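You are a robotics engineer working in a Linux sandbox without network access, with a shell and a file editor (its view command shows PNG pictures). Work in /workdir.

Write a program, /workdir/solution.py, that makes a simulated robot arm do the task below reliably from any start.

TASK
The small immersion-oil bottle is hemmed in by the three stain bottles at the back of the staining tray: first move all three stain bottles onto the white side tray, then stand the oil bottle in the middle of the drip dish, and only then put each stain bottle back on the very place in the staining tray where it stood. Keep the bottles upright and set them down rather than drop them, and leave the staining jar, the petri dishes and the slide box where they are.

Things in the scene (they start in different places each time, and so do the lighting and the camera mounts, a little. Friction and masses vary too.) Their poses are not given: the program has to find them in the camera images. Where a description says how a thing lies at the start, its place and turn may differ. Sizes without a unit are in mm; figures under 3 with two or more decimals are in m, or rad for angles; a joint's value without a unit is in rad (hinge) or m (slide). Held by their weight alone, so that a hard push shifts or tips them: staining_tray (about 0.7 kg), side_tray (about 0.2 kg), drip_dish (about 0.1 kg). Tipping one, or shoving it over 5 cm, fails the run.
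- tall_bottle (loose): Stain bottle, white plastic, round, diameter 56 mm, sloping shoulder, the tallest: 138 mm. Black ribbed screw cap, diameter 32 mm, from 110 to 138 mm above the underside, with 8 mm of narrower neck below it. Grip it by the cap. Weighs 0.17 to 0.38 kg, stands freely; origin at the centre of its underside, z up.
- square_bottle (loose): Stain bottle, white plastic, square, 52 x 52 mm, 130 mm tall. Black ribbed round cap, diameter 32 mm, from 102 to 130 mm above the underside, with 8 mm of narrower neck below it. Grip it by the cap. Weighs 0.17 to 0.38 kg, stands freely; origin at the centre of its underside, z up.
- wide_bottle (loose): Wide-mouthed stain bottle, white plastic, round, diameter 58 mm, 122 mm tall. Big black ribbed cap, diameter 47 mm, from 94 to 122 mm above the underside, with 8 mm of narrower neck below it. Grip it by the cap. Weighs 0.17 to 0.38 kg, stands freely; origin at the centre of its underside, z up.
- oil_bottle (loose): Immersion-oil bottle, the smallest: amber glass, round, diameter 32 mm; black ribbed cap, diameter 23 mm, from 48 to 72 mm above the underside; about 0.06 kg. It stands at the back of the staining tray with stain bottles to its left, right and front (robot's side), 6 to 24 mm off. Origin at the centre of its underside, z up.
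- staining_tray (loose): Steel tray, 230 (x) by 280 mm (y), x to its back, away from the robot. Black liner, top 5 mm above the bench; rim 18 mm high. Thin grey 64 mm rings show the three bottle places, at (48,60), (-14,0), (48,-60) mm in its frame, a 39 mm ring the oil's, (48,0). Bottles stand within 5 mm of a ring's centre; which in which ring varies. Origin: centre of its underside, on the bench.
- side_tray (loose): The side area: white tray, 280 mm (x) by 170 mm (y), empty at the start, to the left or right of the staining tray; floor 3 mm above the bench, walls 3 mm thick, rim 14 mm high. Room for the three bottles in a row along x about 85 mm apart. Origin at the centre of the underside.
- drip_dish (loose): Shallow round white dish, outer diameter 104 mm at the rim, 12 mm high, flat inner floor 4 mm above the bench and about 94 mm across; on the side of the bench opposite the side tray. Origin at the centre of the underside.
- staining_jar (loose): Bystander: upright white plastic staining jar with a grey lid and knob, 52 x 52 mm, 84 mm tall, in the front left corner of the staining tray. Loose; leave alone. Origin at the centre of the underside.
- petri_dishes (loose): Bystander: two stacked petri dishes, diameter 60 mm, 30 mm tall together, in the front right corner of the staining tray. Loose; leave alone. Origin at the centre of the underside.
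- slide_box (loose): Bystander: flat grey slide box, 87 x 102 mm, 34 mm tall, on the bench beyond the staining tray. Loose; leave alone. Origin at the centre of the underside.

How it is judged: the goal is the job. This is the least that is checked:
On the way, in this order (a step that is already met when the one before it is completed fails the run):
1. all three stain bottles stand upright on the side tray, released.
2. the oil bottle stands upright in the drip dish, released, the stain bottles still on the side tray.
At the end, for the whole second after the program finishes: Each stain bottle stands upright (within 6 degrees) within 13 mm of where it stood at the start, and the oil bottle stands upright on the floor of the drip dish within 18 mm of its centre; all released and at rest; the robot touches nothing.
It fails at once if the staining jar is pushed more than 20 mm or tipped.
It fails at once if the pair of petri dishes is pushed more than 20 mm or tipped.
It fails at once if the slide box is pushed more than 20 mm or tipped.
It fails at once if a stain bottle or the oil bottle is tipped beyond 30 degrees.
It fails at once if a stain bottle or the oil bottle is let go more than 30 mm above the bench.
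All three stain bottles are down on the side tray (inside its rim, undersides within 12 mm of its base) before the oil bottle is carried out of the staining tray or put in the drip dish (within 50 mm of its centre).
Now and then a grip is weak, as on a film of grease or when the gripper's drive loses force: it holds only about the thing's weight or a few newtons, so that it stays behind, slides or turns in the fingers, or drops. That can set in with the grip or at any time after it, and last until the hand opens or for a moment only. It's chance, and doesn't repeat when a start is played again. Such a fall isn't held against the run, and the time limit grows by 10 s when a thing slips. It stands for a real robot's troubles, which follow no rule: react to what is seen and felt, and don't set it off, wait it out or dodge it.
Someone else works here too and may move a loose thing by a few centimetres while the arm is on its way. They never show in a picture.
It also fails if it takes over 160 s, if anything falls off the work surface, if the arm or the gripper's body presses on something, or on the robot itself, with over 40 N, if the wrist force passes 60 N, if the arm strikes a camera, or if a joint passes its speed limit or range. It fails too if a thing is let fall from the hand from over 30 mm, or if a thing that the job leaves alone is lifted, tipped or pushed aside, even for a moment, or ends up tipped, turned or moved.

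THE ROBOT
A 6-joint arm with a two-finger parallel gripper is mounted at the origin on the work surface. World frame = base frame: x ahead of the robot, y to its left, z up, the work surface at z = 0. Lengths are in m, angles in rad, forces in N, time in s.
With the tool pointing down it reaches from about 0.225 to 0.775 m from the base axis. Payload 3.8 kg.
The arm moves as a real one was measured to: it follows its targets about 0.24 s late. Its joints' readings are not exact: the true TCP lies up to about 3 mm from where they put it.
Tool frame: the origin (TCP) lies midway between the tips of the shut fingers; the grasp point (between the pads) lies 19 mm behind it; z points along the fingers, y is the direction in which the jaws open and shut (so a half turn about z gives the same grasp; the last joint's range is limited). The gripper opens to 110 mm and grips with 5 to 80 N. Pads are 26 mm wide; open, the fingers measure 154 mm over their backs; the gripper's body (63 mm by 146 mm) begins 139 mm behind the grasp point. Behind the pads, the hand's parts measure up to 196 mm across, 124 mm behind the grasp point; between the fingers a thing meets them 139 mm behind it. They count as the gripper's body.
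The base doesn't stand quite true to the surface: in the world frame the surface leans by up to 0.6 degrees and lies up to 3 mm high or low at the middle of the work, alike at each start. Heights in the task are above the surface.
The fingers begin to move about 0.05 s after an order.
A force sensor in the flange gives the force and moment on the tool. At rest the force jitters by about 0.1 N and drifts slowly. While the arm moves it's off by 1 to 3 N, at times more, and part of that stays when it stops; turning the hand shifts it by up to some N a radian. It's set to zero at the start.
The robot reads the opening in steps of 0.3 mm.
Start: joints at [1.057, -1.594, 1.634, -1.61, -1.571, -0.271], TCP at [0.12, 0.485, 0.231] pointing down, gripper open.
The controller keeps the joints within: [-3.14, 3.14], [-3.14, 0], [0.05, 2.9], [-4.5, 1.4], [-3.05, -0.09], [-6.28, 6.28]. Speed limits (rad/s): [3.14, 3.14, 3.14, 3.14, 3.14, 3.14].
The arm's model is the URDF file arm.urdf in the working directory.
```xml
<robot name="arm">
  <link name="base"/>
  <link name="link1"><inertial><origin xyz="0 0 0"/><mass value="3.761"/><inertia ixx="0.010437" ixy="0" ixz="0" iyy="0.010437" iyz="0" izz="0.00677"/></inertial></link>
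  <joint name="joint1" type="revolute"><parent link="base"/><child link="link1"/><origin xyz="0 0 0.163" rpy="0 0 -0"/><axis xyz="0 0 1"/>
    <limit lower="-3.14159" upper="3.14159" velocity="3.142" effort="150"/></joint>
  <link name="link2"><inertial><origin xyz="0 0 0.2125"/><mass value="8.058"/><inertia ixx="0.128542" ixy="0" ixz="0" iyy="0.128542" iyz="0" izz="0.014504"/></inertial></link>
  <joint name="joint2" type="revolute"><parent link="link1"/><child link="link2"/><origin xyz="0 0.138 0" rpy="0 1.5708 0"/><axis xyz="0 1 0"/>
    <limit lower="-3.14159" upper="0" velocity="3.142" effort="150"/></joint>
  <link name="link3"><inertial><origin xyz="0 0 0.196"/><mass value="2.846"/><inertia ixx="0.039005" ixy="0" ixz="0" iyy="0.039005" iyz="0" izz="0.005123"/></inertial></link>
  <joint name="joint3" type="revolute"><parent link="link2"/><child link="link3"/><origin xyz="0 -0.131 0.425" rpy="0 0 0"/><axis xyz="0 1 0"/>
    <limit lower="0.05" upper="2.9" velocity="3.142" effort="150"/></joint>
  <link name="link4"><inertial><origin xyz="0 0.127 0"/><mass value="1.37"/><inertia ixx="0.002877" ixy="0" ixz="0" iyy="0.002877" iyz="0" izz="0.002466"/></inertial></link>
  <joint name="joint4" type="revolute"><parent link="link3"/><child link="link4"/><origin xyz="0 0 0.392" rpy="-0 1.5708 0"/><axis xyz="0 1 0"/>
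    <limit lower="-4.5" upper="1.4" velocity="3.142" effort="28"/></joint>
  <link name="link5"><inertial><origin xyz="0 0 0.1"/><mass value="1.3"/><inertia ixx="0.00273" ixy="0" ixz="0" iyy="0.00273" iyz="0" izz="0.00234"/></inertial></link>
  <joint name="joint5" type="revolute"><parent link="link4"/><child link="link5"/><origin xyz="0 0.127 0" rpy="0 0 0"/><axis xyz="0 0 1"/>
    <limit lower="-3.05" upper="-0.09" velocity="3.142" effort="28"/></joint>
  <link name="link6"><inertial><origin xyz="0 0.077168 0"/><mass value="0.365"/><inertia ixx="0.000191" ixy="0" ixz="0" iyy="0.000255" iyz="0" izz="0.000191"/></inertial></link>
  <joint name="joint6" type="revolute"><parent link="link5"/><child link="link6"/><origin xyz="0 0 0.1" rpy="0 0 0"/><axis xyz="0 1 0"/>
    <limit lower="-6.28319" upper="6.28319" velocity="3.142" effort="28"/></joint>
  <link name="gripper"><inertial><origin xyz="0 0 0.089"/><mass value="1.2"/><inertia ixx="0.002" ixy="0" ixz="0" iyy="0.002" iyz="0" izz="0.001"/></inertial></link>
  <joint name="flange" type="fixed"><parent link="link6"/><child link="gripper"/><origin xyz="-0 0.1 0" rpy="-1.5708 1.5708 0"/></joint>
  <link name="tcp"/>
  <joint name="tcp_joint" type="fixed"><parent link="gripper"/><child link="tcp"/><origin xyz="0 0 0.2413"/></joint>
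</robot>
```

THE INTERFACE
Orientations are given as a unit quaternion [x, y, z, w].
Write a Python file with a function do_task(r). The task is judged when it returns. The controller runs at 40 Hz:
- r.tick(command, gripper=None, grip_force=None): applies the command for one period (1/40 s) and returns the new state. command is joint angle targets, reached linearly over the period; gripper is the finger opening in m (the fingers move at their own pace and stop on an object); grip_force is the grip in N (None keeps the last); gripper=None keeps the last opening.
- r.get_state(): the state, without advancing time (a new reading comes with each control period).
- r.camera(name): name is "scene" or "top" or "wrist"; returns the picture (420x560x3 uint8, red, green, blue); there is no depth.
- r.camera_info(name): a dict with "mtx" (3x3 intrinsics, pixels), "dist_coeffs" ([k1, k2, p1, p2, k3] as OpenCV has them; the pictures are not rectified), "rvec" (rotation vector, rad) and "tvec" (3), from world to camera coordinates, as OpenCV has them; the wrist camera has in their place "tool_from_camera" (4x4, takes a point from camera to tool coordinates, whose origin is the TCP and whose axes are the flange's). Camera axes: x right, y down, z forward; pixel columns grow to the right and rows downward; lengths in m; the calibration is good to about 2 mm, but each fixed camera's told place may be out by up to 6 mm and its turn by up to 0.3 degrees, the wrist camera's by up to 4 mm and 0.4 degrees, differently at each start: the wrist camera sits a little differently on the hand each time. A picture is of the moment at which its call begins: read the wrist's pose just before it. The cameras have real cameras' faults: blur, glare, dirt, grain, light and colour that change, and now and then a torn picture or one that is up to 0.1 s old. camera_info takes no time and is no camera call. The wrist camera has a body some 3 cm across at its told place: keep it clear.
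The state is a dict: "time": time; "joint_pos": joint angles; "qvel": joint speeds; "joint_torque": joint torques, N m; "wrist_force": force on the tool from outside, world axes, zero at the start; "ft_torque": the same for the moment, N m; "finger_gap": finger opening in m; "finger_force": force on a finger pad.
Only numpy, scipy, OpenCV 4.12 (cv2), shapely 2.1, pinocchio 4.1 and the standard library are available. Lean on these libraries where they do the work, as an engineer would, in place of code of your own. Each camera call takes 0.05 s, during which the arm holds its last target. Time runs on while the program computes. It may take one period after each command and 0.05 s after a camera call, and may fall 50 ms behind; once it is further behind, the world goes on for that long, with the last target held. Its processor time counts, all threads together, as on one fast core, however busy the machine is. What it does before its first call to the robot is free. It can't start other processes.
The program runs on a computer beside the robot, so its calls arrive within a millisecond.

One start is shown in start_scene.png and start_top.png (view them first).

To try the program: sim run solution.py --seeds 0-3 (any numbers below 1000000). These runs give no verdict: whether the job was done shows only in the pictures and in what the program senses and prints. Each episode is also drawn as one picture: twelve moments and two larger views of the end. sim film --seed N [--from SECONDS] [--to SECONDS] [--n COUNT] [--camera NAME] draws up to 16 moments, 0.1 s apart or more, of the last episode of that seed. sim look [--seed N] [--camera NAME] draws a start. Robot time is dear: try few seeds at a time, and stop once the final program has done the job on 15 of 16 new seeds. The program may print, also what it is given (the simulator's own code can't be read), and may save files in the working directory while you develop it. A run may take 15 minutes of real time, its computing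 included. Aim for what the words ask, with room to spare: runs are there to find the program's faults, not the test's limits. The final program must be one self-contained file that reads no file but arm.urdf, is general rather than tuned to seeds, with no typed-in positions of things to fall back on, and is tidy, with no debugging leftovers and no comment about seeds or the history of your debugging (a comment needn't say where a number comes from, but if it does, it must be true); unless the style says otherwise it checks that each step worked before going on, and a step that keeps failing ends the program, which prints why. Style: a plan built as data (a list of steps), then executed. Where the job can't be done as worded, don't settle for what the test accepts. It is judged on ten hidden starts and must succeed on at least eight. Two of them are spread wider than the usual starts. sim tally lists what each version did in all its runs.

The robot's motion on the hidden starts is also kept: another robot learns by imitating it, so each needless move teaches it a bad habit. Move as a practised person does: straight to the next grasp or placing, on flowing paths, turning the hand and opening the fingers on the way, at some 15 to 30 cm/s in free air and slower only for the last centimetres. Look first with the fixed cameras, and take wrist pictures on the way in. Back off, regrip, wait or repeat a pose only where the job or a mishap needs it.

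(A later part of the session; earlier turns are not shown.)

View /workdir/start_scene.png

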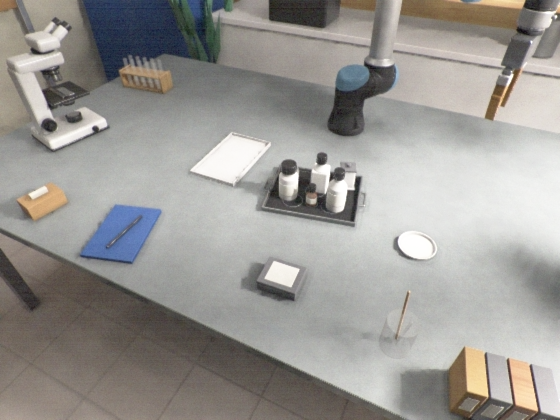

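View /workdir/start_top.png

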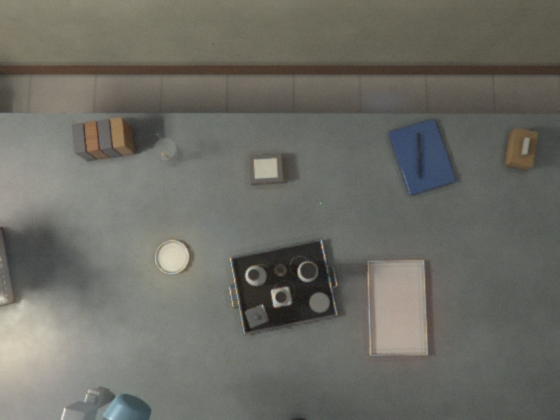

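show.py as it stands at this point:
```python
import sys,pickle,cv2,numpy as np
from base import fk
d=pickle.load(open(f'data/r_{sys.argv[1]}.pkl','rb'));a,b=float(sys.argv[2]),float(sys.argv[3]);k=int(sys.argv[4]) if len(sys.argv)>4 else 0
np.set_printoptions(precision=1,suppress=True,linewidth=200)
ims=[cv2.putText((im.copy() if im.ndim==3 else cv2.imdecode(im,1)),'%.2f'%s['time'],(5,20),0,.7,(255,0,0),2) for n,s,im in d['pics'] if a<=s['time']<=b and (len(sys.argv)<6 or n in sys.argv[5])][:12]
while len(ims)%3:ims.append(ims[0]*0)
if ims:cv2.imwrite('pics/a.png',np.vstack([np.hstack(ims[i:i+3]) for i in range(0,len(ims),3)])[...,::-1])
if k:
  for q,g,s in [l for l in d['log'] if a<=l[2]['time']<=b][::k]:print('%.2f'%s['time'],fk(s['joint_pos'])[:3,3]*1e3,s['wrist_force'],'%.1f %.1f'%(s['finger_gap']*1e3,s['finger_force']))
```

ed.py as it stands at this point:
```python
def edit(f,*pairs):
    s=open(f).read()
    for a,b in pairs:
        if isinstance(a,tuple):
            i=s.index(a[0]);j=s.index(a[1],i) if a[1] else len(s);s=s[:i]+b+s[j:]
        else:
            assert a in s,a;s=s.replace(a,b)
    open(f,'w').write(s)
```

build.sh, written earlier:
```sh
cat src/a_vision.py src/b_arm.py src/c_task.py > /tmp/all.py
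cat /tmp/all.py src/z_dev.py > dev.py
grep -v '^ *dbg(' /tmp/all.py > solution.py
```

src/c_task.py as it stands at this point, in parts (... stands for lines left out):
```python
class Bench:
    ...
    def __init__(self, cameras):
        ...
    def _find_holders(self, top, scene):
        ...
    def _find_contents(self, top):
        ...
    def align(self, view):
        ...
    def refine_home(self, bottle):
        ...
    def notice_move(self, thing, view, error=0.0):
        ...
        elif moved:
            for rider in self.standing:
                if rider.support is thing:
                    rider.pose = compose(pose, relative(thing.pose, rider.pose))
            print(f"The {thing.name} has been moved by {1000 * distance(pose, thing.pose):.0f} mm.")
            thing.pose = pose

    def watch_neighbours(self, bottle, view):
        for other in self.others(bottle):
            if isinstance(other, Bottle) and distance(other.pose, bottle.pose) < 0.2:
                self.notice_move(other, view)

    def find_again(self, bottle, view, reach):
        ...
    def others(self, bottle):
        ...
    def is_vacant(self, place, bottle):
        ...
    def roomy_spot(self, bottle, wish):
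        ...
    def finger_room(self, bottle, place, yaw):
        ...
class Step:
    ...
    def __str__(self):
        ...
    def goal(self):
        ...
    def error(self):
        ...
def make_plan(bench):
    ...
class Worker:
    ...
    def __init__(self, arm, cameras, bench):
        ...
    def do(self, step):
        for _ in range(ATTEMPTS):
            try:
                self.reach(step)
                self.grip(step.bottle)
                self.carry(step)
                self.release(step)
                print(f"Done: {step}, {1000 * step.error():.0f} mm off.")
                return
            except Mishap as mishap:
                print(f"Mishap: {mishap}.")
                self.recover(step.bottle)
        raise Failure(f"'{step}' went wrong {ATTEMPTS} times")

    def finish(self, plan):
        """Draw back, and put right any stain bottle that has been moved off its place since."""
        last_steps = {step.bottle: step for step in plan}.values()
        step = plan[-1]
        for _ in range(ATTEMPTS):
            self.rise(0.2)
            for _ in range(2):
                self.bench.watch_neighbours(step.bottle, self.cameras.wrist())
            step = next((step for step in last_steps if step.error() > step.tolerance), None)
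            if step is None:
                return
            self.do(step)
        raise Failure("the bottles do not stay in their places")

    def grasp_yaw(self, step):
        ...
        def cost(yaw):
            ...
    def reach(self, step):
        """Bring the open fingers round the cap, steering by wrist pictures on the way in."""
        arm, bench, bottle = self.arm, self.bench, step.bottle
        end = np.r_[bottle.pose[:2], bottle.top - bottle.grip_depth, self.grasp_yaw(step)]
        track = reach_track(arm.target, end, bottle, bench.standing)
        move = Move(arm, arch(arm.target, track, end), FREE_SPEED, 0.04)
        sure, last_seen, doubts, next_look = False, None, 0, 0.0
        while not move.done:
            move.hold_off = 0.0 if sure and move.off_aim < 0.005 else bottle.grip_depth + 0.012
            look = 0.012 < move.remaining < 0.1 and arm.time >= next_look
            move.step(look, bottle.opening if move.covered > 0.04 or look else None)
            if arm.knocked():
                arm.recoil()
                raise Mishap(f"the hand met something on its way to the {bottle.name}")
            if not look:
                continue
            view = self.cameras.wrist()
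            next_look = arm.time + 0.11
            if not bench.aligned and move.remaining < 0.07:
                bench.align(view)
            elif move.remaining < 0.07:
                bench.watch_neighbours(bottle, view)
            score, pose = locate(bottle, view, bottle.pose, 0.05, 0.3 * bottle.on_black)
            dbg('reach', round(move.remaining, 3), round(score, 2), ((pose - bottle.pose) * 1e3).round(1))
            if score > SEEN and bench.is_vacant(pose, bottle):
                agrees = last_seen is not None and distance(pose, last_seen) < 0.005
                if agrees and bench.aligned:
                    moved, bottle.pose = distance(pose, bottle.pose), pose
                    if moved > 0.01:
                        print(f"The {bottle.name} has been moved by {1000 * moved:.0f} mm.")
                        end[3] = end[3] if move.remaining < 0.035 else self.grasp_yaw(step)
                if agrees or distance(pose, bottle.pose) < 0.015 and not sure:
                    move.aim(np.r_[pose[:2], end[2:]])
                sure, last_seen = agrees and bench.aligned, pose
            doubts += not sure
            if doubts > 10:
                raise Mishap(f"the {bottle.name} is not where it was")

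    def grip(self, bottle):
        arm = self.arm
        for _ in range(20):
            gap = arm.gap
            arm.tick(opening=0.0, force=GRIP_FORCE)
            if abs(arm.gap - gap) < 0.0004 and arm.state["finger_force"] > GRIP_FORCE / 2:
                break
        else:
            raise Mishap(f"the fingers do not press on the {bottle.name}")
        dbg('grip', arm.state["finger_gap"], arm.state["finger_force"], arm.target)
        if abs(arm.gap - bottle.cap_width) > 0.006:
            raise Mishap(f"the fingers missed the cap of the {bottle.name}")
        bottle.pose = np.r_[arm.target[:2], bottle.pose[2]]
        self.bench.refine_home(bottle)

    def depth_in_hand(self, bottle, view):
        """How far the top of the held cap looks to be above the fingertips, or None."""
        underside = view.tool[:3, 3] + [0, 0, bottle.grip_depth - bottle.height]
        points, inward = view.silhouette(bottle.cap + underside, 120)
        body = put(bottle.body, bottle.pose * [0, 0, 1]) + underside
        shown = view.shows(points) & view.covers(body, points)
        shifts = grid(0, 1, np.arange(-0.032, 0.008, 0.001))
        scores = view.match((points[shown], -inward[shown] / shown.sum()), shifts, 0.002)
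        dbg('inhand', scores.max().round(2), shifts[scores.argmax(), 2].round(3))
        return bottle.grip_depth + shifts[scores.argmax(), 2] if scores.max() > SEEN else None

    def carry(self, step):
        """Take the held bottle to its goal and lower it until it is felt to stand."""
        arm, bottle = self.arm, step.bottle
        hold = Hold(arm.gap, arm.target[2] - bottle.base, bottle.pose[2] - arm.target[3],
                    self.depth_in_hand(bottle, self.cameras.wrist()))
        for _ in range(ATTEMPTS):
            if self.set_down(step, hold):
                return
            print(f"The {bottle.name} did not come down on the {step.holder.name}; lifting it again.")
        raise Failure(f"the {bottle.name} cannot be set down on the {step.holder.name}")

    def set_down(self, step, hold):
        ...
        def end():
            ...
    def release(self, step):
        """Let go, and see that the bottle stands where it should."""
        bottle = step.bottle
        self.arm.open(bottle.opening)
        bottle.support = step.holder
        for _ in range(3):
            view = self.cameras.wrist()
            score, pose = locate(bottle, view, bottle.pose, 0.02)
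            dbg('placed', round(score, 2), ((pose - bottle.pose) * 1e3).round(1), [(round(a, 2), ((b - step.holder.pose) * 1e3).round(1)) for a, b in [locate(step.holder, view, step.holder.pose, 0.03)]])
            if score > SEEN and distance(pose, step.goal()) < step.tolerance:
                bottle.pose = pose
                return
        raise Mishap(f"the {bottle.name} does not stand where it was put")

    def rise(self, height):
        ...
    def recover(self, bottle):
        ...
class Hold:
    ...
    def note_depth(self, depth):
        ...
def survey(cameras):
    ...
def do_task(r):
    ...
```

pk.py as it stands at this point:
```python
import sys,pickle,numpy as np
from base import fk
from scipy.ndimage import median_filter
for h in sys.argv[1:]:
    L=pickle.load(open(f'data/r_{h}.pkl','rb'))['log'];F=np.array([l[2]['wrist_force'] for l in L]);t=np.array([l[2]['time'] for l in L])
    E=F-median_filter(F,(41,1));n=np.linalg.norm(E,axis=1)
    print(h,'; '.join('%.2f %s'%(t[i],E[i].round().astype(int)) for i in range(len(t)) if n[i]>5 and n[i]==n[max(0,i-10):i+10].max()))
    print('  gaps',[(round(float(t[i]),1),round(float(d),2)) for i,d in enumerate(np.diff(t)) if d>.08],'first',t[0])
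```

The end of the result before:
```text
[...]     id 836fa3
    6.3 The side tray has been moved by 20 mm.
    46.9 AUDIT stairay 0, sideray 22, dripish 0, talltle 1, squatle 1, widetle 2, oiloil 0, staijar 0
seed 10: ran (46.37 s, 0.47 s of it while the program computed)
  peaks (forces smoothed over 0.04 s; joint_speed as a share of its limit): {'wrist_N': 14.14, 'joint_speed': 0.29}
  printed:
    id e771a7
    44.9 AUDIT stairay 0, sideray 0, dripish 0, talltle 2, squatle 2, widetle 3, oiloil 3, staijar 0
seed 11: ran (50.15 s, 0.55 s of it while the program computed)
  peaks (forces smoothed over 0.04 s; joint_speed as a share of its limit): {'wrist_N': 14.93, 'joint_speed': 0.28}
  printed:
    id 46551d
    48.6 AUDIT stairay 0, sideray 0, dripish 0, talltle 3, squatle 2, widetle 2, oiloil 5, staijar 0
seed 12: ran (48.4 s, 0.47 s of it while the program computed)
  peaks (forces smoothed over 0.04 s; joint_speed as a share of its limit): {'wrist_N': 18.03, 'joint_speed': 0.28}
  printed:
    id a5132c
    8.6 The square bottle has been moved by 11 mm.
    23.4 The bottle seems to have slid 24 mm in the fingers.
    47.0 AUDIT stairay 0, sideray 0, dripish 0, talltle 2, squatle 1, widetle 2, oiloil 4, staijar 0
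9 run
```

```bash
cd /workdir; for h in eaf2d5 67a8a1 a5132c; do sed -n '/STEP oil/,/Done: oil/p' data/r_$h.txt | grep -v notice; done; sed -n '/STEP square bottle side/,/grip/p' data/r_a5132c.txt; python3 show.py eaf2d5 20.6 22.1 1 none;  python3 show.py 67a8a1 21.4 22.7 2 none; python3 show.py 250730 23.4 25.4 3 none; python3 show.py eaf2d5 20.4 24 0 wrist
```

View /workdir/pics/a.png

```text
20.62 [544.8 -75.3 125.7] [ 4.3 -3.1 -0.1] 50.9 0.0
20.65 [545.1 -78.2 123.9] [ 5.2 -3.5 -0.2] 50.9 0.0
20.68 [545.4 -80.5 121.9] [ 3.8 -4.8  0.7] 50.9 0.0
20.70 [545.8 -82.  119.6] [ 5.1 -4.8  1.4] 50.9 0.0
20.77 [546.8 -83.1 110.7] [ 4.8 -2.3 -0.5] 50.9 0.0
20.80 [546.9 -82.8 107.5] [ 3.4 -2.6 -0.5] 50.9 0.0
20.82 [547.  -82.7 104.6] [ 4.4 -2.2 -0.5] 50.9 0.0
20.85 [546.9 -82.8 101.9] [ 5.4 -2.   0.9] 50.9 0.0
20.93 [546.4 -83.4  95.2] [ 4.8 -2.4 -0.5] 50.9 0.0
20.95 [546.2 -83.6  93.4] [ 4.8 -2.4  0.1] 50.9 0.0
20.98 [546.2 -84.   91.6] [ 3.6 -1.7  2.1] 50.9 0.0
21.00 [546.4 -84.4  89.4] [ 4.9 -2.2  1.6] 50.9 0.0
21.07 [547.1 -85.6  80.2] [ 5.1 -3.2  0.2] 50.9 0.0
21.10 [547.2 -85.9  76.8] [ 4.7 -1.4  1.3] 50.9 0.0
21.12 [547.3 -86.1  73.6] [ 5.1 -2.9  0.5] 50.9 0.0
21.15 [547.3 -86.3  70.7] [ 5.1 -2.8  0.5] 50.9 0.0
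21.18 [547.4 -86.5  68. ] [ 5.1 -2.3  1. ] 50.9 0.0
21.20 [547.4 -86.6  65.5] [ 5.2 -2.8  0.9] 50.9 0.0
21.23 [547.4 -86.7  63.3] [ 6.  -1.8 -0. ] 50.9 0.0
21.25 [547.5 -86.8  61.5] [ 5.  -2.2  1. ] 50.9 0.0
21.27 [547.5 -86.9  59.8] [ 4.8 -2.5  0.6] 50.9 0.0
21.30 [547.5 -86.9  58.4] [ 5.  -2.2 -0.5] 50.9 0.0
21.32 [547.5 -87.   57.3] [ 5.9 -1.6 -0. ] 50.9 0.0
21.35 [547.5 -87.   56.5] [ 4.6 -1.5  0.3] 47.9 0.0
21.38 [547.5 -87.   55.9] [ 4.9 -1.3  0.3] 41.7 0.0
21.40 [547.5 -87.   55.6] [ 4.8 -1.4 -0. ] 33.9 0.0
21.43 [547.5 -87.   55.3] [ 4.9 -2.   0.6] 25.1 0.0
21.45 [547.5 -87.   55.2] [ 5.1 -1.2  2.9] 19.9 25.0
21.48 [547.6 -87.   55.2] [ 4.7 -1.2  3.6] 19.9 25.0
21.55 [547.7 -87.   55.2] [ 4.5 -1.2  4.1] 19.9 25.0
21.57 [547.7 -87.   55.2] [ 4.3 -1.1  4. ] 19.9 25.0
21.60 [547.7 -87.   55.3] [ 4.4 -1.4  2.5] 19.9 25.0
21.62 [547.6 -87.   55.4] [ 5.4 -1.9 -1. ] 19.9 25.0
21.65 [547.5 -87.   55.8] [ 4.6 -2.1 -1.6] 19.6 13.7
21.68 [547.4 -87.   56.6] [ 4.8 -1.6 -1.4] 20.9 5.6
21.70 [547.3 -87.   57.8] [ 4.8 -2.1 -1.8] 21.2 3.8
21.73 [547.3 -87.   59.5] [ 4.5 -2.4 -2. ] 21.2 3.2
21.75 [547.3 -87.   61.7] [ 4.8 -2.4 -1.1] 21.2 3.1
21.77 [547.4 -87.   64.4] [ 4.6 -2.2 -0.8] 20.9 3.0
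21.80 [547.4 -87.   67.5] [ 4.9 -1.6 -1.7] 20.5 3.0
21.82 [547.5 -87.1  71.1] [ 5.7 -1.6 -1.3] 19.9 2.9
21.85 [547.6 -87.3  74.9] [ 4.6 -1.5 -0.6] 15.6 0.0
21.88 [547.8 -87.7  78.9] [ 4.7 -1.1  0. ] 9.1 0.0
21.90 [548.1 -88.3  82.7] [ 4.3 -0.6  1.1] 5.5 0.0
21.93 [548.3 -89.2  86.2] [ 4.5 -1.7  1.9] 3.3 0.0
21.95 [548.6 -90.   88.6] [ 5.2 -5.2  4.3] 2.0 0.0
21.98 [548.9 -90.4  89.7] [ 4.9 -2.8  3.4] 4.9 0.0
22.00 [548.9 -90.3  89.4] [ 4.9 -2.7  1.9] 11.1 0.0
22.02 [548.7 -90.   88.5] [ 4.5 -2.8  1.1] 18.9 0.0
22.05 [548.5 -89.8  87.4] [ 5.1 -2.2  0.6] 27.7 0.0
22.07 [548.3 -89.5  86.3] [ 4.7 -1.8  0.4] 36.8 0.0
22.10 [548.2 -89.2  85.2] [ 4.9 -2.1 -0.1] 42.7 0.0
21.44 [540.5  29.9 125. ] [ 3.1 -5.   1. ] 50.9 0.0
21.49 [540.6  34.2 121.3] [ 2.  -4.7  2.2] 50.9 0.0
21.59 [541.2  38.1 108.4] [ 3.1 -5.6  1.2] 50.9 0.0
21.64 [541.   38.8  99.8] [ 2.7 -5.6  0.9] 50.9 0.0
21.74 [540.8  39.   83.1] [ 2.  -5.9  0.8] 50.9 0.0
21.79 [540.6  39.   75.8] [ 2.7 -5.8 -0.5] 50.9 0.0
21.84 [540.4  39.   69.7] [ 2.7 -5.5 -0.2] 50.9 0.0
21.89 [540.2  39.1  64.7] [ 2.2 -5.6  0.2] 50.9 0.0
21.94 [540.1  39.2  60.8] [ 3.1 -5.2  0.2] 50.9 0.0
21.99 [540.   39.3  57.9] [ 2.6 -4.8 -0.8] 50.9 0.0
22.04 [539.9  39.4  56.2] [ 1.9 -5.3 -0.4] 41.7 0.0
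22.09 [539.9  39.4  55.5] [ 1.6 -4.8  0.2] 25.1 0.0
22.14 [540.   39.4  55.3] [ 1.7 -5.2  3.8] 19.9 25.0
22.24 [540.1  39.4  55.3] [ 1.2 -5.2  4.5] 19.9 25.0
22.29 [540.   39.4  55.5] [ 2.  -5.  -0.9] 19.2 18.5
22.34 [539.7  39.5  56.7] [ 1.5 -5.7 -0.6] 21.2 4.3
22.39 [539.7  39.4  59.6] [ 2.2 -5.8 -2.5] 21.2 3.3
22.44 [539.7  39.5  64.4] [ 1.9 -5.7 -1.8] 20.9 3.2
22.49 [539.8  39.5  71.1] [ 2.  -5.7 -1.7] 19.9 3.1
22.54 [540.   39.9  79. ] [ 2.  -5.8  0.5] 9.8 0.0
22.59 [539.8  41.1  86.2] [ 2.4 -6.4  0.4] 3.3 0.0
22.64 [540.2  42.   89.7] [ 3.1 -4.6  2.1] 4.9 0.0
22.69 [540.1  41.8  88.6] [ 2.9 -4.5 -0. ] 18.9 0.0
23.42 [ 548.  -115.3   55.9] [ 0.1 -2.5 -1.7] 41.7 0.0
23.49 [ 548.  -115.3   55.2] [-0.1 -2.1 -0.1] 19.9 25.0
23.62 [ 548.1 -115.4   55.1] [ 0.  -1.9  1. ] 19.9 25.0
23.69 [ 547.9 -115.3   55.8] [-0.5 -2.2 -2.2] 18.9 21.2
23.77 [ 547.7 -115.3   59.5] [-0.3 -2.8 -2.6] 18.9 20.4
23.84 [ 547.8 -115.3   67.5] [-0.1 -1.3 -2.8] 18.9 20.3
23.92 [ 548.1 -116.    78.9] [ 0.3 -0.9 -0.9] 18.9 20.3
23.99 [ 548.4 -118.6   89.1] [ 0.2 -2.3  0. ] 18.9 20.3
24.07 [ 548.1 -123.5   95.3] [ 1.  -0.4 -1.3] 18.9 20.3
24.14 [ 547.6 -132.1   98.4] [-0.7 -0.9 -1.4] 18.9 20.3
24.22 [ 547.  -145.2   99.6] [ 0.3 -0.5 -1.4] 18.9 20.3
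24.29 [ 546.3 -161.9   99.9] [-0.3 -1.5 -1.1] 18.9 20.3
24.37 [ 545.5 -180.   100. ] [ 0.6 -2.2 -1.3] 18.9 20.3
24.44 [ 544.6 -198.5  100. ] [-0.3 -3.  -0.9] 18.9 20.3
24.52 [ 543.7 -217.2  100.1] [ 0.3 -2.3 -1.1] 18.9 20.3
24.64 [ 542.1 -248.7  100.1] [ 0.4 -2.3 -1.1] 18.9 20.3
24.72 [ 541.1 -267.   100.1] [ 0.9 -2.1 -1.7] 18.9 20.3
24.79 [ 540.1 -285.7  100.1] [ 0.2 -1.2 -1.9] 18.9 20.3
24.92 [ 538.5 -317.3  100.2] [ 0.5 -1.5 -1. ] 18.9 20.3
24.99 [ 537.5 -335.6  100.2] [-0.  -0.9 -1.2] 18.9 20.3
25.07 [ 536.5 -354.3  100.2] [ 0.6 -2.7 -1.1] 18.9 20.3
25.24 [ 534.4 -388.4   97.4] [ 0.5 -2.7 -1.3] 18.9 20.3
25.32 [ 533.9 -394.9   92.5] [-0.1 -4.1  0.6] 18.9 20.3
```

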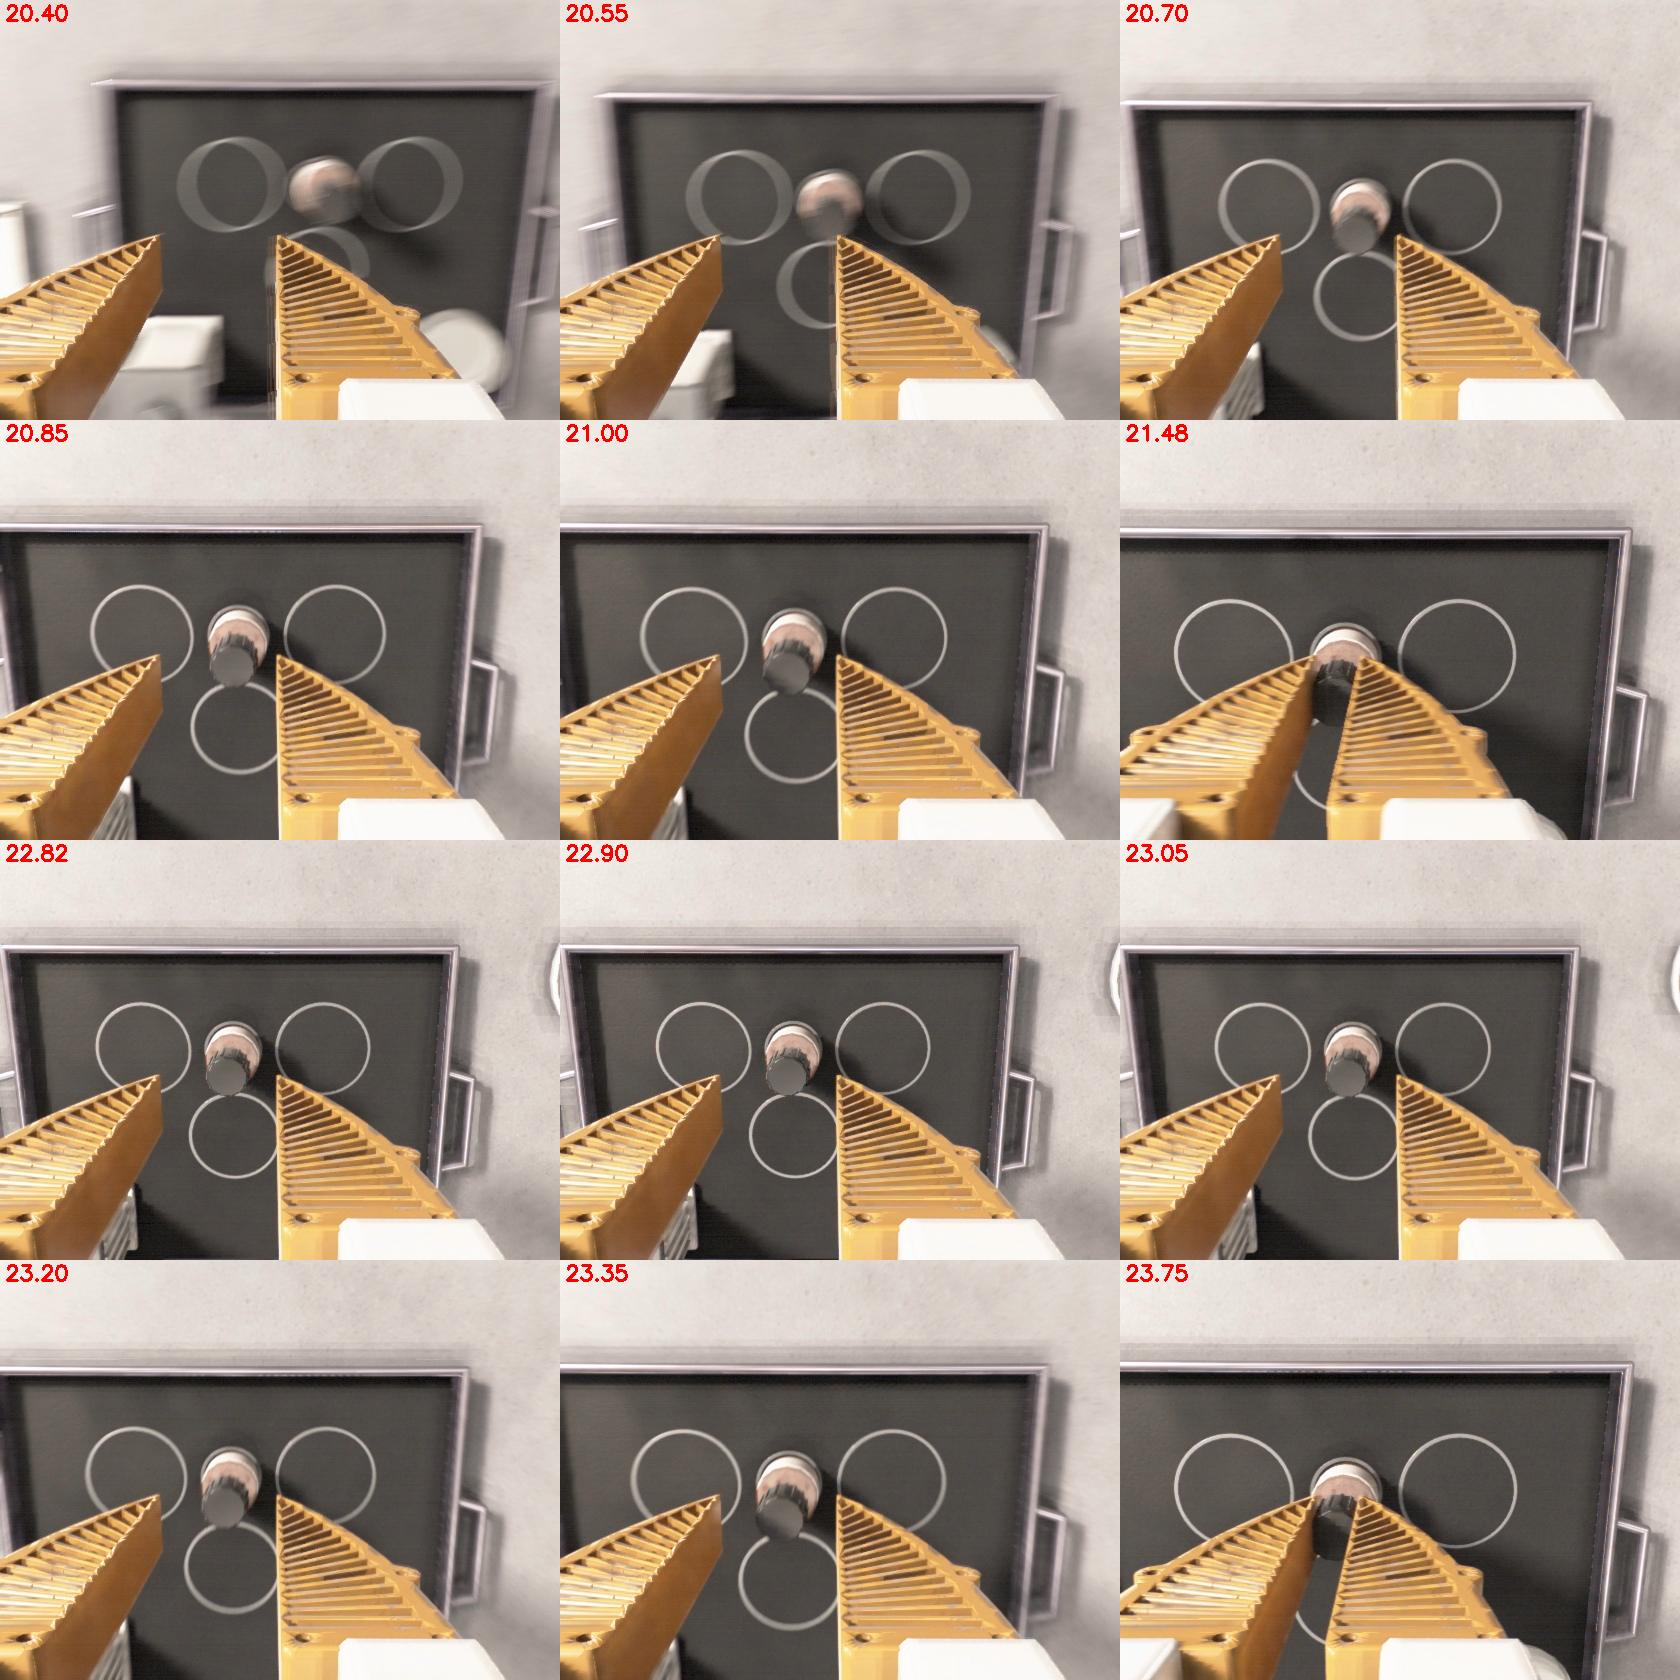

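```bash
cd /workdir; awk '($1>3&&$1<10.5)||($1>20.5&&$1<27)' data/r_a5132c.txt; python3 show.py a5132c 21.8 26.2 4 wrist; python3 - <<'E'
import pickle,glob,numpy as np
for f in glob.glob('data/r_*.pkl'):
    try:L=pickle.load(open(f,'rb'))['log']
    except Exception: continue
    w=[(round(s['time'],1),round(s['finger_force'])) for i,(q,g,s) in enumerate(L) if 0.5<s['finger_force']<24.3 and g is None]
    print(f,len(w),w[::max(1,len(w)//8)])
E
```

View /workdir/pics/a.png

```text
3.15 notice square bottle 0.41 0.41 [ 0.8 -4.   0. ]
3.15 notice wide bottle 0.46 0.46 [ 1.5 -4.   0. ]
3.15 notice oil bottle 0.5 0.5 [ 1.5 -2.8  0. ]
3.15 reach 0.027 0.63 [-0.2 -0.5  0. ]
3.67 grip 0.02934 25.005260093312245 [ 0.428  0.068  0.117 -0.143]
3.67 home [ 2.144 -4.357  0.   ]
3.67 inhand 0.78 -0.001
3.67 track 0.0 0.05
4.72 notice side tray 0.5 0.5 [ 0.2 -0.5  9.2]
5.00 notice side tray 0.42 0.42 [0.8 0.  0. ]
5.28 notice side tray 0.46 0.46 [ 0.   1.3 -9.2]
5.35 inhand 0.75 -0.002
5.55 notice side tray 0.47 0.48 [ 0.5  1.5 -9.2]
6.30 contact -0.7541912520303198
6.50 placed 0.64 [ 2.  -2.3  0. ] [(0.23, array([16.2, -9.3,  0. ]))]
6.50 PRINT Done: tall bottle to the side tray, 3 mm off.
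8.35 reach 0.094 0.52 [ 2.2 -8.  85.6]
8.50 reach 0.072 0.45 [  0.8 -10.8  85.6]
8.50 PRINT The square bottle has been moved by 11 mm.
8.65 notice wide bottle 0.65 0.65 [ 1.2 -5.5  0. ]
8.65 notice oil bottle 0.37 0.37 [ 1.8 -4.8  0. ]
8.65 reach 0.052 0.59 [ -0.2   4.8 -42.8]
8.80 notice wide bottle 0.66 0.66 [ 1.2 -5.   0. ]
8.80 notice oil bottle 0.4 0.4 [ 2.  -4.5  0. ]
8.80 reach 0.025 0.63 [-0.2  0.5  0. ]
9.32 grip 0.02934 25.002543670416344 [ 0.404  0.153  0.109 -0.143]
9.32 home [ 1.083 -5.531 42.8  ]
9.32 inhand 0.54 -0.002
9.32 track -0.0 0.05
21.00 reach 0.093 0.4 [ 4.5 -8.   0. ]
21.15 reach 0.069 0.4 [ 4.2 -5.8  0. ]
21.30 reach 0.048 0.42 [-0.2 -0.3  0. ]
21.45 reach 0.023 0.46 [-3.2  2.3  0. ]
21.95 grip 0.019886 25.00049265974667 [ 0.467  0.143  0.055 -0.143]
21.95 inhand 0.61 -0.002
21.95 track 0.0 0.05
22.75 notice drip dish 0.64 0.64 [0. 0. 0.]
23.02 notice drip dish 0.63 0.63 [0. 0. 0.]
23.30 notice drip dish 0.59 0.59 [0.2 0.2 0. ]
23.40 inhand 0.35 -0.032
23.40 PRINT The bottle seems to have slid 24 mm in the fingers.
25.55 contact 0.7860891534782634
25.75 placed 0.42 [ 2.5 -1.   0. ] [(0.44, array([ 0. , -6.2,  0. ]))]
25.75 PRINT Done: oil bottle to the drip dish, 3 mm off.
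21.80 [467.4 142.4  57.3] [-0.3  2.4 -0.3] 50.9 0.0
21.90 [467.  142.6  55.4] [ 0.7  2.2 -0.1] 25.1 0.0
22.05 [467.1 142.6  55.2] [0.8 1.9 3. ] 19.9 25.0
22.15 [466.6 142.7  56.6] [ 0.6  2.2 -1.2] 19.9 25.0
22.25 [466.6 142.7  64.4] [ 0.1  2.4 -2.4] 19.9 25.0
22.35 [467.1 143.3  78.9] [-0.2  1.6  0.5] 19.9 25.0
22.45 [467.9 147.   91.5] [0.5 0.6 0.7] 19.9 25.0
22.55 [468.5 156.   97.6] [ 0.3  0.5 -0.4] 19.9 25.0
22.65 [469.9 172.3  99.6] [ 1.1  1.1 -0.6] 19.9 25.0
22.75 [471.9 194.8 100.1] [ 0.3  1.6 -1.4] 19.9 25.0
22.90 [475.  231.5 100.3] [-0.   1.8 -1.3] 19.9 25.0
23.00 [477.  256.2 100.3] [ 1.8  1.6 -0.5] 19.9 25.0
23.15 [480.1 293.9 100.4] [-0.1  1.8 -0. ] 19.9 25.0
23.25 [482.  318.5 100.4] [0.5 3.  0.2] 19.9 25.0
23.40 [484.7 354.3 100.1] [-0.2  3.4 -0.5] 19.9 25.0
23.55 [485.7 374.9  94.5] [ 0.2  4.  -1. ] 19.9 25.0
23.65 [485.6 378.4  88.9] [ 0.7  2.8 -1.5] 19.9 25.0
23.75 [485.5 379.1  84.8] [ 1.   2.2 -0.8] 19.9 25.0
23.85 [485.4 379.2  82.2] [ 1.2  2.2 -1.4] 19.9 25.0
23.95 [485.4 379.3  80.4] [ 0.7  2.5 -0.3] 19.9 25.0
24.05 [485.4 379.3  78.8] [ 0.6  2.5 -0.7] 19.9 25.0
24.15 [485.4 379.4  77.2] [ 0.4  2.9 -0.8] 19.9 25.0
24.25 [485.4 379.4  75.6] [-0.1  2.6 -0.3] 19.9 25.0
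24.35 [485.5 379.4  74. ] [0.6 1.9 0.3] 19.9 25.0
24.45 [485.4 379.4  72.4] [ 0.6  1.7 -0.1] 19.9 25.0
24.55 [485.4 379.5  70.8] [ 0.3  2.7 -0. ] 19.9 25.0
24.65 [485.5 379.5  69.2] [0.9 2.6 0.3] 19.9 25.0
24.75 [485.5 379.5  67.6] [0.5 3.2 0.4] 19.9 25.0
24.85 [485.5 379.5  66. ] [-0.1  2.4 -0.4] 19.9 25.0
24.95 [485.4 379.5  64.4] [ 0.6  3.  -0.7] 19.9 25.0
25.05 [485.5 379.5  62.8] [ 0.5  2.1 -0.3] 19.9 25.0
25.15 [485.5 379.5  61.2] [-0.3  2.4 -0.9] 19.9 25.0
25.25 [485.5 379.5  59.6] [-0.5  1.9 -0.7] 19.9 25.0
25.35 [485.5 379.5  58. ] [-0.4  1.8 -1.1] 19.9 25.0
25.45 [485.5 379.5  56.4] [ 0.3  1.6 -0.3] 19.9 25.0
25.55 [485.5 379.5  54.8] [-1.   1.9  7.3] 19.9 25.0
25.65 [486.  379.6  54.6] [0.  3.1 2.5] 22.8 0.2
25.75 [485.5 379.5  54.2] [-0.3  2.7  0.6] 46.0 0.0
25.90 [485.4 379.4  54.8] [-0.4  3.4 -0.6] 50.9 0.0
26.00 [485.3 379.4  59.2] [ 0.4  2.9 -1.5] 50.9 0.0
26.10 [485.4 379.4  70.8] [ 0.5  2.1 -1.4] 50.9 0.0
26.20 [485.8 379.6  90.2] [ 1.2  1.9 -1.1] 54.1 0.0
data/r_250730.pkl 96 [(23.7, 23), (24.0, 20), (24.3, 20), (24.6, 20), (25.0, 20), (25.4, 20), (25.7, 20), (26.0, 20)]
data/r_a5132c.pkl 0 []
data/r_46551d.pkl 0 []
data/r_557aa7.pkl 0 []
data/r_eaf2d5.pkl 50 [(21.6, 14), (21.8, 3), (25.2, 21), (25.4, 21), (25.6, 21), (25.8, 21), (25.9, 21), (26.1, 21), (26.2, 21)]
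data/r_836fa3.pkl 0 []
data/r_964853.pkl 0 []
data/r_7520c7.pkl 0 []
data/r_e771a7.pkl 0 []
data/r_fb31b2.pkl 0 []
data/r_67a8a1.pkl 9 [(22.3, 19), (22.3, 7), (22.3, 4), (22.4, 4), (22.4, 3), (22.4, 3), (22.4, 3), (22.5, 3), (22.5, 3)]
data/r_24880a.pkl 0 []
```

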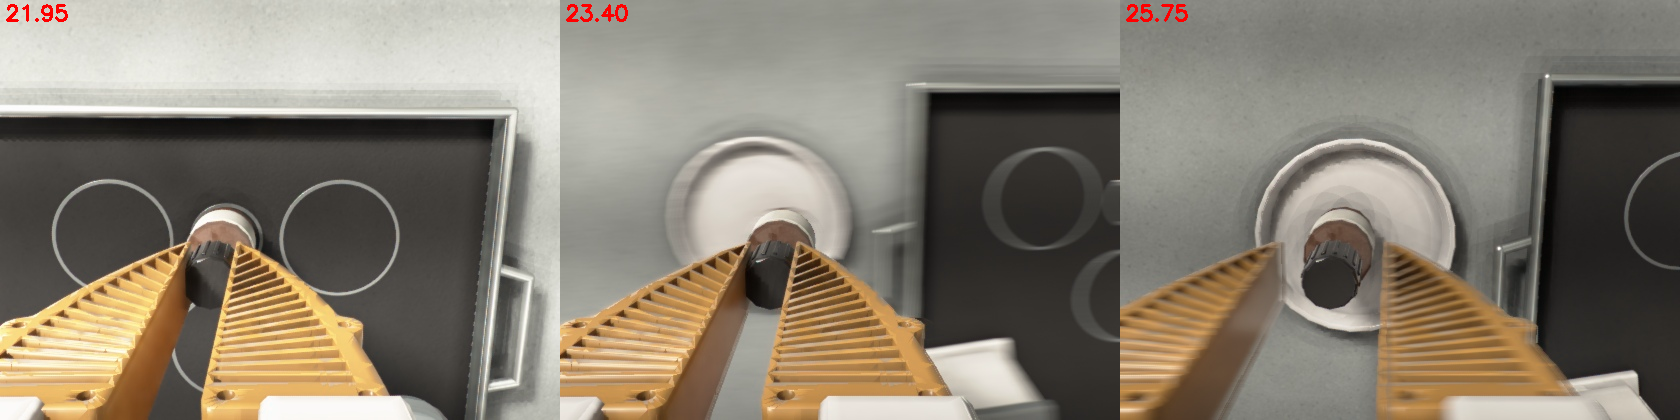

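```bash
cd /workdir; python3 show.py eaf2d5 23.6 26.6 4 none; python3 - <<'E'
from ed import edit
edit('src/c_task.py',
("np.arange(-0.032, 0.008, 0.001)","np.arange(-bottle.grip_depth - 0.003, 0.008, 0.001)"),
(("            look = 0.012 < move.remaining < 0.1","            move.step(look, bottle"),'''            look = move.remaining < 0.08 and arm.time >= next_look and (move.remaining > 0.012 or not sure)
'''),
(("            if not bench.aligned and move","            score, pose = locate(bottle, view, bottle.pose, 0.05"),'''            if not bench.aligned:
                bench.align(view)
            bench.watch_neighbours(bottle, view)
'''),
(("                agrees = last_seen","            doubts +="),'''                sure = last_seen is not None and distance(pose, last_seen) < 0.006
                last_seen = pose
                if sure:
                    moved, bottle.pose = distance(pose, bottle.pose), pose
                    if moved > 0.012:
                        print(f"The {bottle.name} has been moved by {1000 * moved:.0f} mm.")
                        end[3] = self.grasp_yaw(step)
                    move.aim(np.r_[pose[:2], end[2:]])
'''),
('''        bottle.pose = np.r_[arm.target[:2], bottle.pose[2]]
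        self.bench.refine_home(bottle)
''','''        view = self.cameras.wrist()
        if not bench.aligned:       # for good, now that the camera is still
            bench.align(view)
            bench.aligned = True
        bottle.pose = np.r_[arm.target[:2], bottle.pose[2]]
        bench.refine_home(bottle)
        return Hold(arm.gap, arm.target[2] - bottle.base, bottle.pose[2] - arm.target[3],
                    self.depth_in_hand(bottle, view))
'''),
('''    def grip(self, bottle):
        arm = self.arm
''','''    def grip(self, bottle):
        """Close the fingers on the cap."""
        arm, bench = self.arm, self.bench
'''),
('''                self.grip(step.bottle)
                self.carry(step)''','''                hold = self.grip(step.bottle)
                self.carry(step, hold)'''),
(("    def carry(self, step):","        for _ in range(ATTEMPTS):\n            if self.set_down"),'''    def carry(self, step, hold):
        """Take the held bottle to its goal and lower it until it is felt to stand."""
        bottle = step.bottle
'''),
('''            if score > SEEN and distance(pose, step.goal())''','''            if step.holder is self.bench.dish:
                self.bench.check_dish(view)
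            if score > SEEN and distance(pose, step.goal())'''),
('''    def watch_neighbours(''','''    def check_dish(self, view):
        """Take the dish's place from a still wrist view, if it shows clearly."""
        score, pose = locate(self.dish, view, self.dish.pose, 0.045)
        if score > 1.2 * SEEN:
            self.scene_error[self.dish] -= pose - self.dish.pose
            self.dish.pose = pose

    def watch_neighbours('''))
E
sh build.sh; sim run dev.py --seeds 5-6 | grep -v drawn; cat > ff.py <<'E'
import pickle,sys
for h in sys.argv[1:]:
    L=pickle.load(open(f'data/r_{h}.pkl','rb'))['log']
    w=[(round(s['time'],1),round(s['finger_force']),round(s['finger_gap']*1e3,1)) for i,(q,g,s) in enumerate(L) if 0.5<s['finger_force']<24.3 and g is None]
    if w:print(h,len(w),w[::max(1,len(w)//8)])
E
python3 ff.py eaf2d5 67a8a1; grep -E 'align|home' data/r_eaf2d5.txt
```

```text
23.60 [544.8 -86.3  57.3] [ 3.7 -2.6 -0.6] 50.9 0.0
23.70 [544.7 -86.3  55.3] [ 4.  -2.9  0.2] 25.1 0.0
23.85 [544.8 -86.3  55.1] [ 4.2 -3.2  2.5] 18.6 25.1
23.95 [544.5 -86.2  56.6] [ 3.7 -2.4 -2. ] 18.6 25.1
24.05 [544.5 -86.2  64.3] [ 4.5 -2.4 -2.2] 18.6 25.1
24.15 [544.9 -86.9  78.9] [ 4.3 -2.7 -0.7] 18.6 25.1
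24.25 [545.7 -90.8  91.6] [ 5.  -0.9  0.1] 18.6 25.1
24.35 [546.5 -99.6  97.6] [ 3.9 -0.8  0.1] 18.6 25.1
24.45 [ 548.2 -115.9   99.5] [ 4.2  0.4 -0.9] 18.6 25.1
24.55 [ 550.7 -138.4  100. ] [ 4.5 -1.6 -1.1] 18.6 25.1
24.65 [ 553.2 -162.8  100.1] [ 5.4 -1.5 -1.1] 18.6 25.1
24.80 [ 556.9 -200.   100.1] [ 5.  -2.  -1.2] 18.6 25.1
24.90 [ 559.4 -224.7  100.2] [ 4.7 -2.1  0.3] 18.6 25.1
25.05 [ 563.1 -262.4  100.2] [ 4.9 -0.8 -1.2] 18.6 25.1
25.15 [ 565.5 -287.   100.2] [ 4.4 -3.  -1.2] 18.9 21.0
25.30 [ 568.8 -322.    99.8] [ 5.2 -3.1 -0.6] 18.9 20.8
25.45 [ 570.2 -340.9   93. ] [ 4.9 -2.8  0.5] 18.9 20.8
25.60 [ 570.3 -344.5   75.2] [ 4.3 -2.7 -1.7] 18.9 20.8
25.70 [ 570.1 -344.4   66.8] [ 4.6 -1.6 -0.8] 18.9 20.8
25.80 [ 570.1 -344.3   61.9] [ 4.4 -2.8 -1.1] 18.9 20.8
25.90 [ 570.1 -344.1   58.9] [ 4.1 -2.1 -0.9] 18.9 20.8
26.00 [ 570.1 -344.1   57. ] [ 4.7 -1.9 -1.1] 18.9 20.8
26.10 [ 570.1 -344.1   55.4] [ 4.8 -2.4 -0.2] 18.9 20.8
26.20 [ 570.1 -344.1   53.8] [ 4.5 -2.2 -0.1] 18.9 20.8
26.30 [ 570.2 -344.2   52.5] [ 4.4 -1.8  2. ] 18.9 20.8
26.40 [ 570.1 -344.1   52.3] [ 4.9 -2.   0.6] 36.2 0.0
26.55 [ 570.1 -344.1   52.8] [ 5.3 -1.8  0.3] 50.2 0.0
seed 5: ran (46.46 s, 0.56 s of it while the program computed)
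  peaks (forces smoothed over 0.04 s; joint_speed as a share of its limit): {'wrist_N': 16.62, 'joint_speed': 0.29}
  printed:
    id eaf2d5
    44.9 AUDIT stairay 0, sideray 0, dripish 0, talltle 1, squatle 1, widetle 2, oiloil 7, staijar 0
seed 6: ran (48.21 s, 0.56 s of it while the program computed)
  peaks (forces smoothed over 0.04 s; joint_speed as a share of its limit): {'wrist_N': 14.68, 'joint_speed': 0.26}
  printed:
    id 67a8a1
    46.7 AUDIT stairay 1, sideray 1, dripish 0, talltle 1, squatle 2, widetle 2, oiloil 2, staijar 1
2 run
3.32 align [0.49, 0.34, 0.48, 0.16, 0.52] [[0.0, 0.8, 0.0], [-2.5, 2.0, 0.0], [-2.0, 3.5, 0.0], [0.5, -1.5, 0.0]]
4.17 home [ 2.244 -2.917  0.   ]
9.44 home [ 2.289 -3.094  0.   ]
15.49 home [ 1.467 -2.71   0.   ]
```

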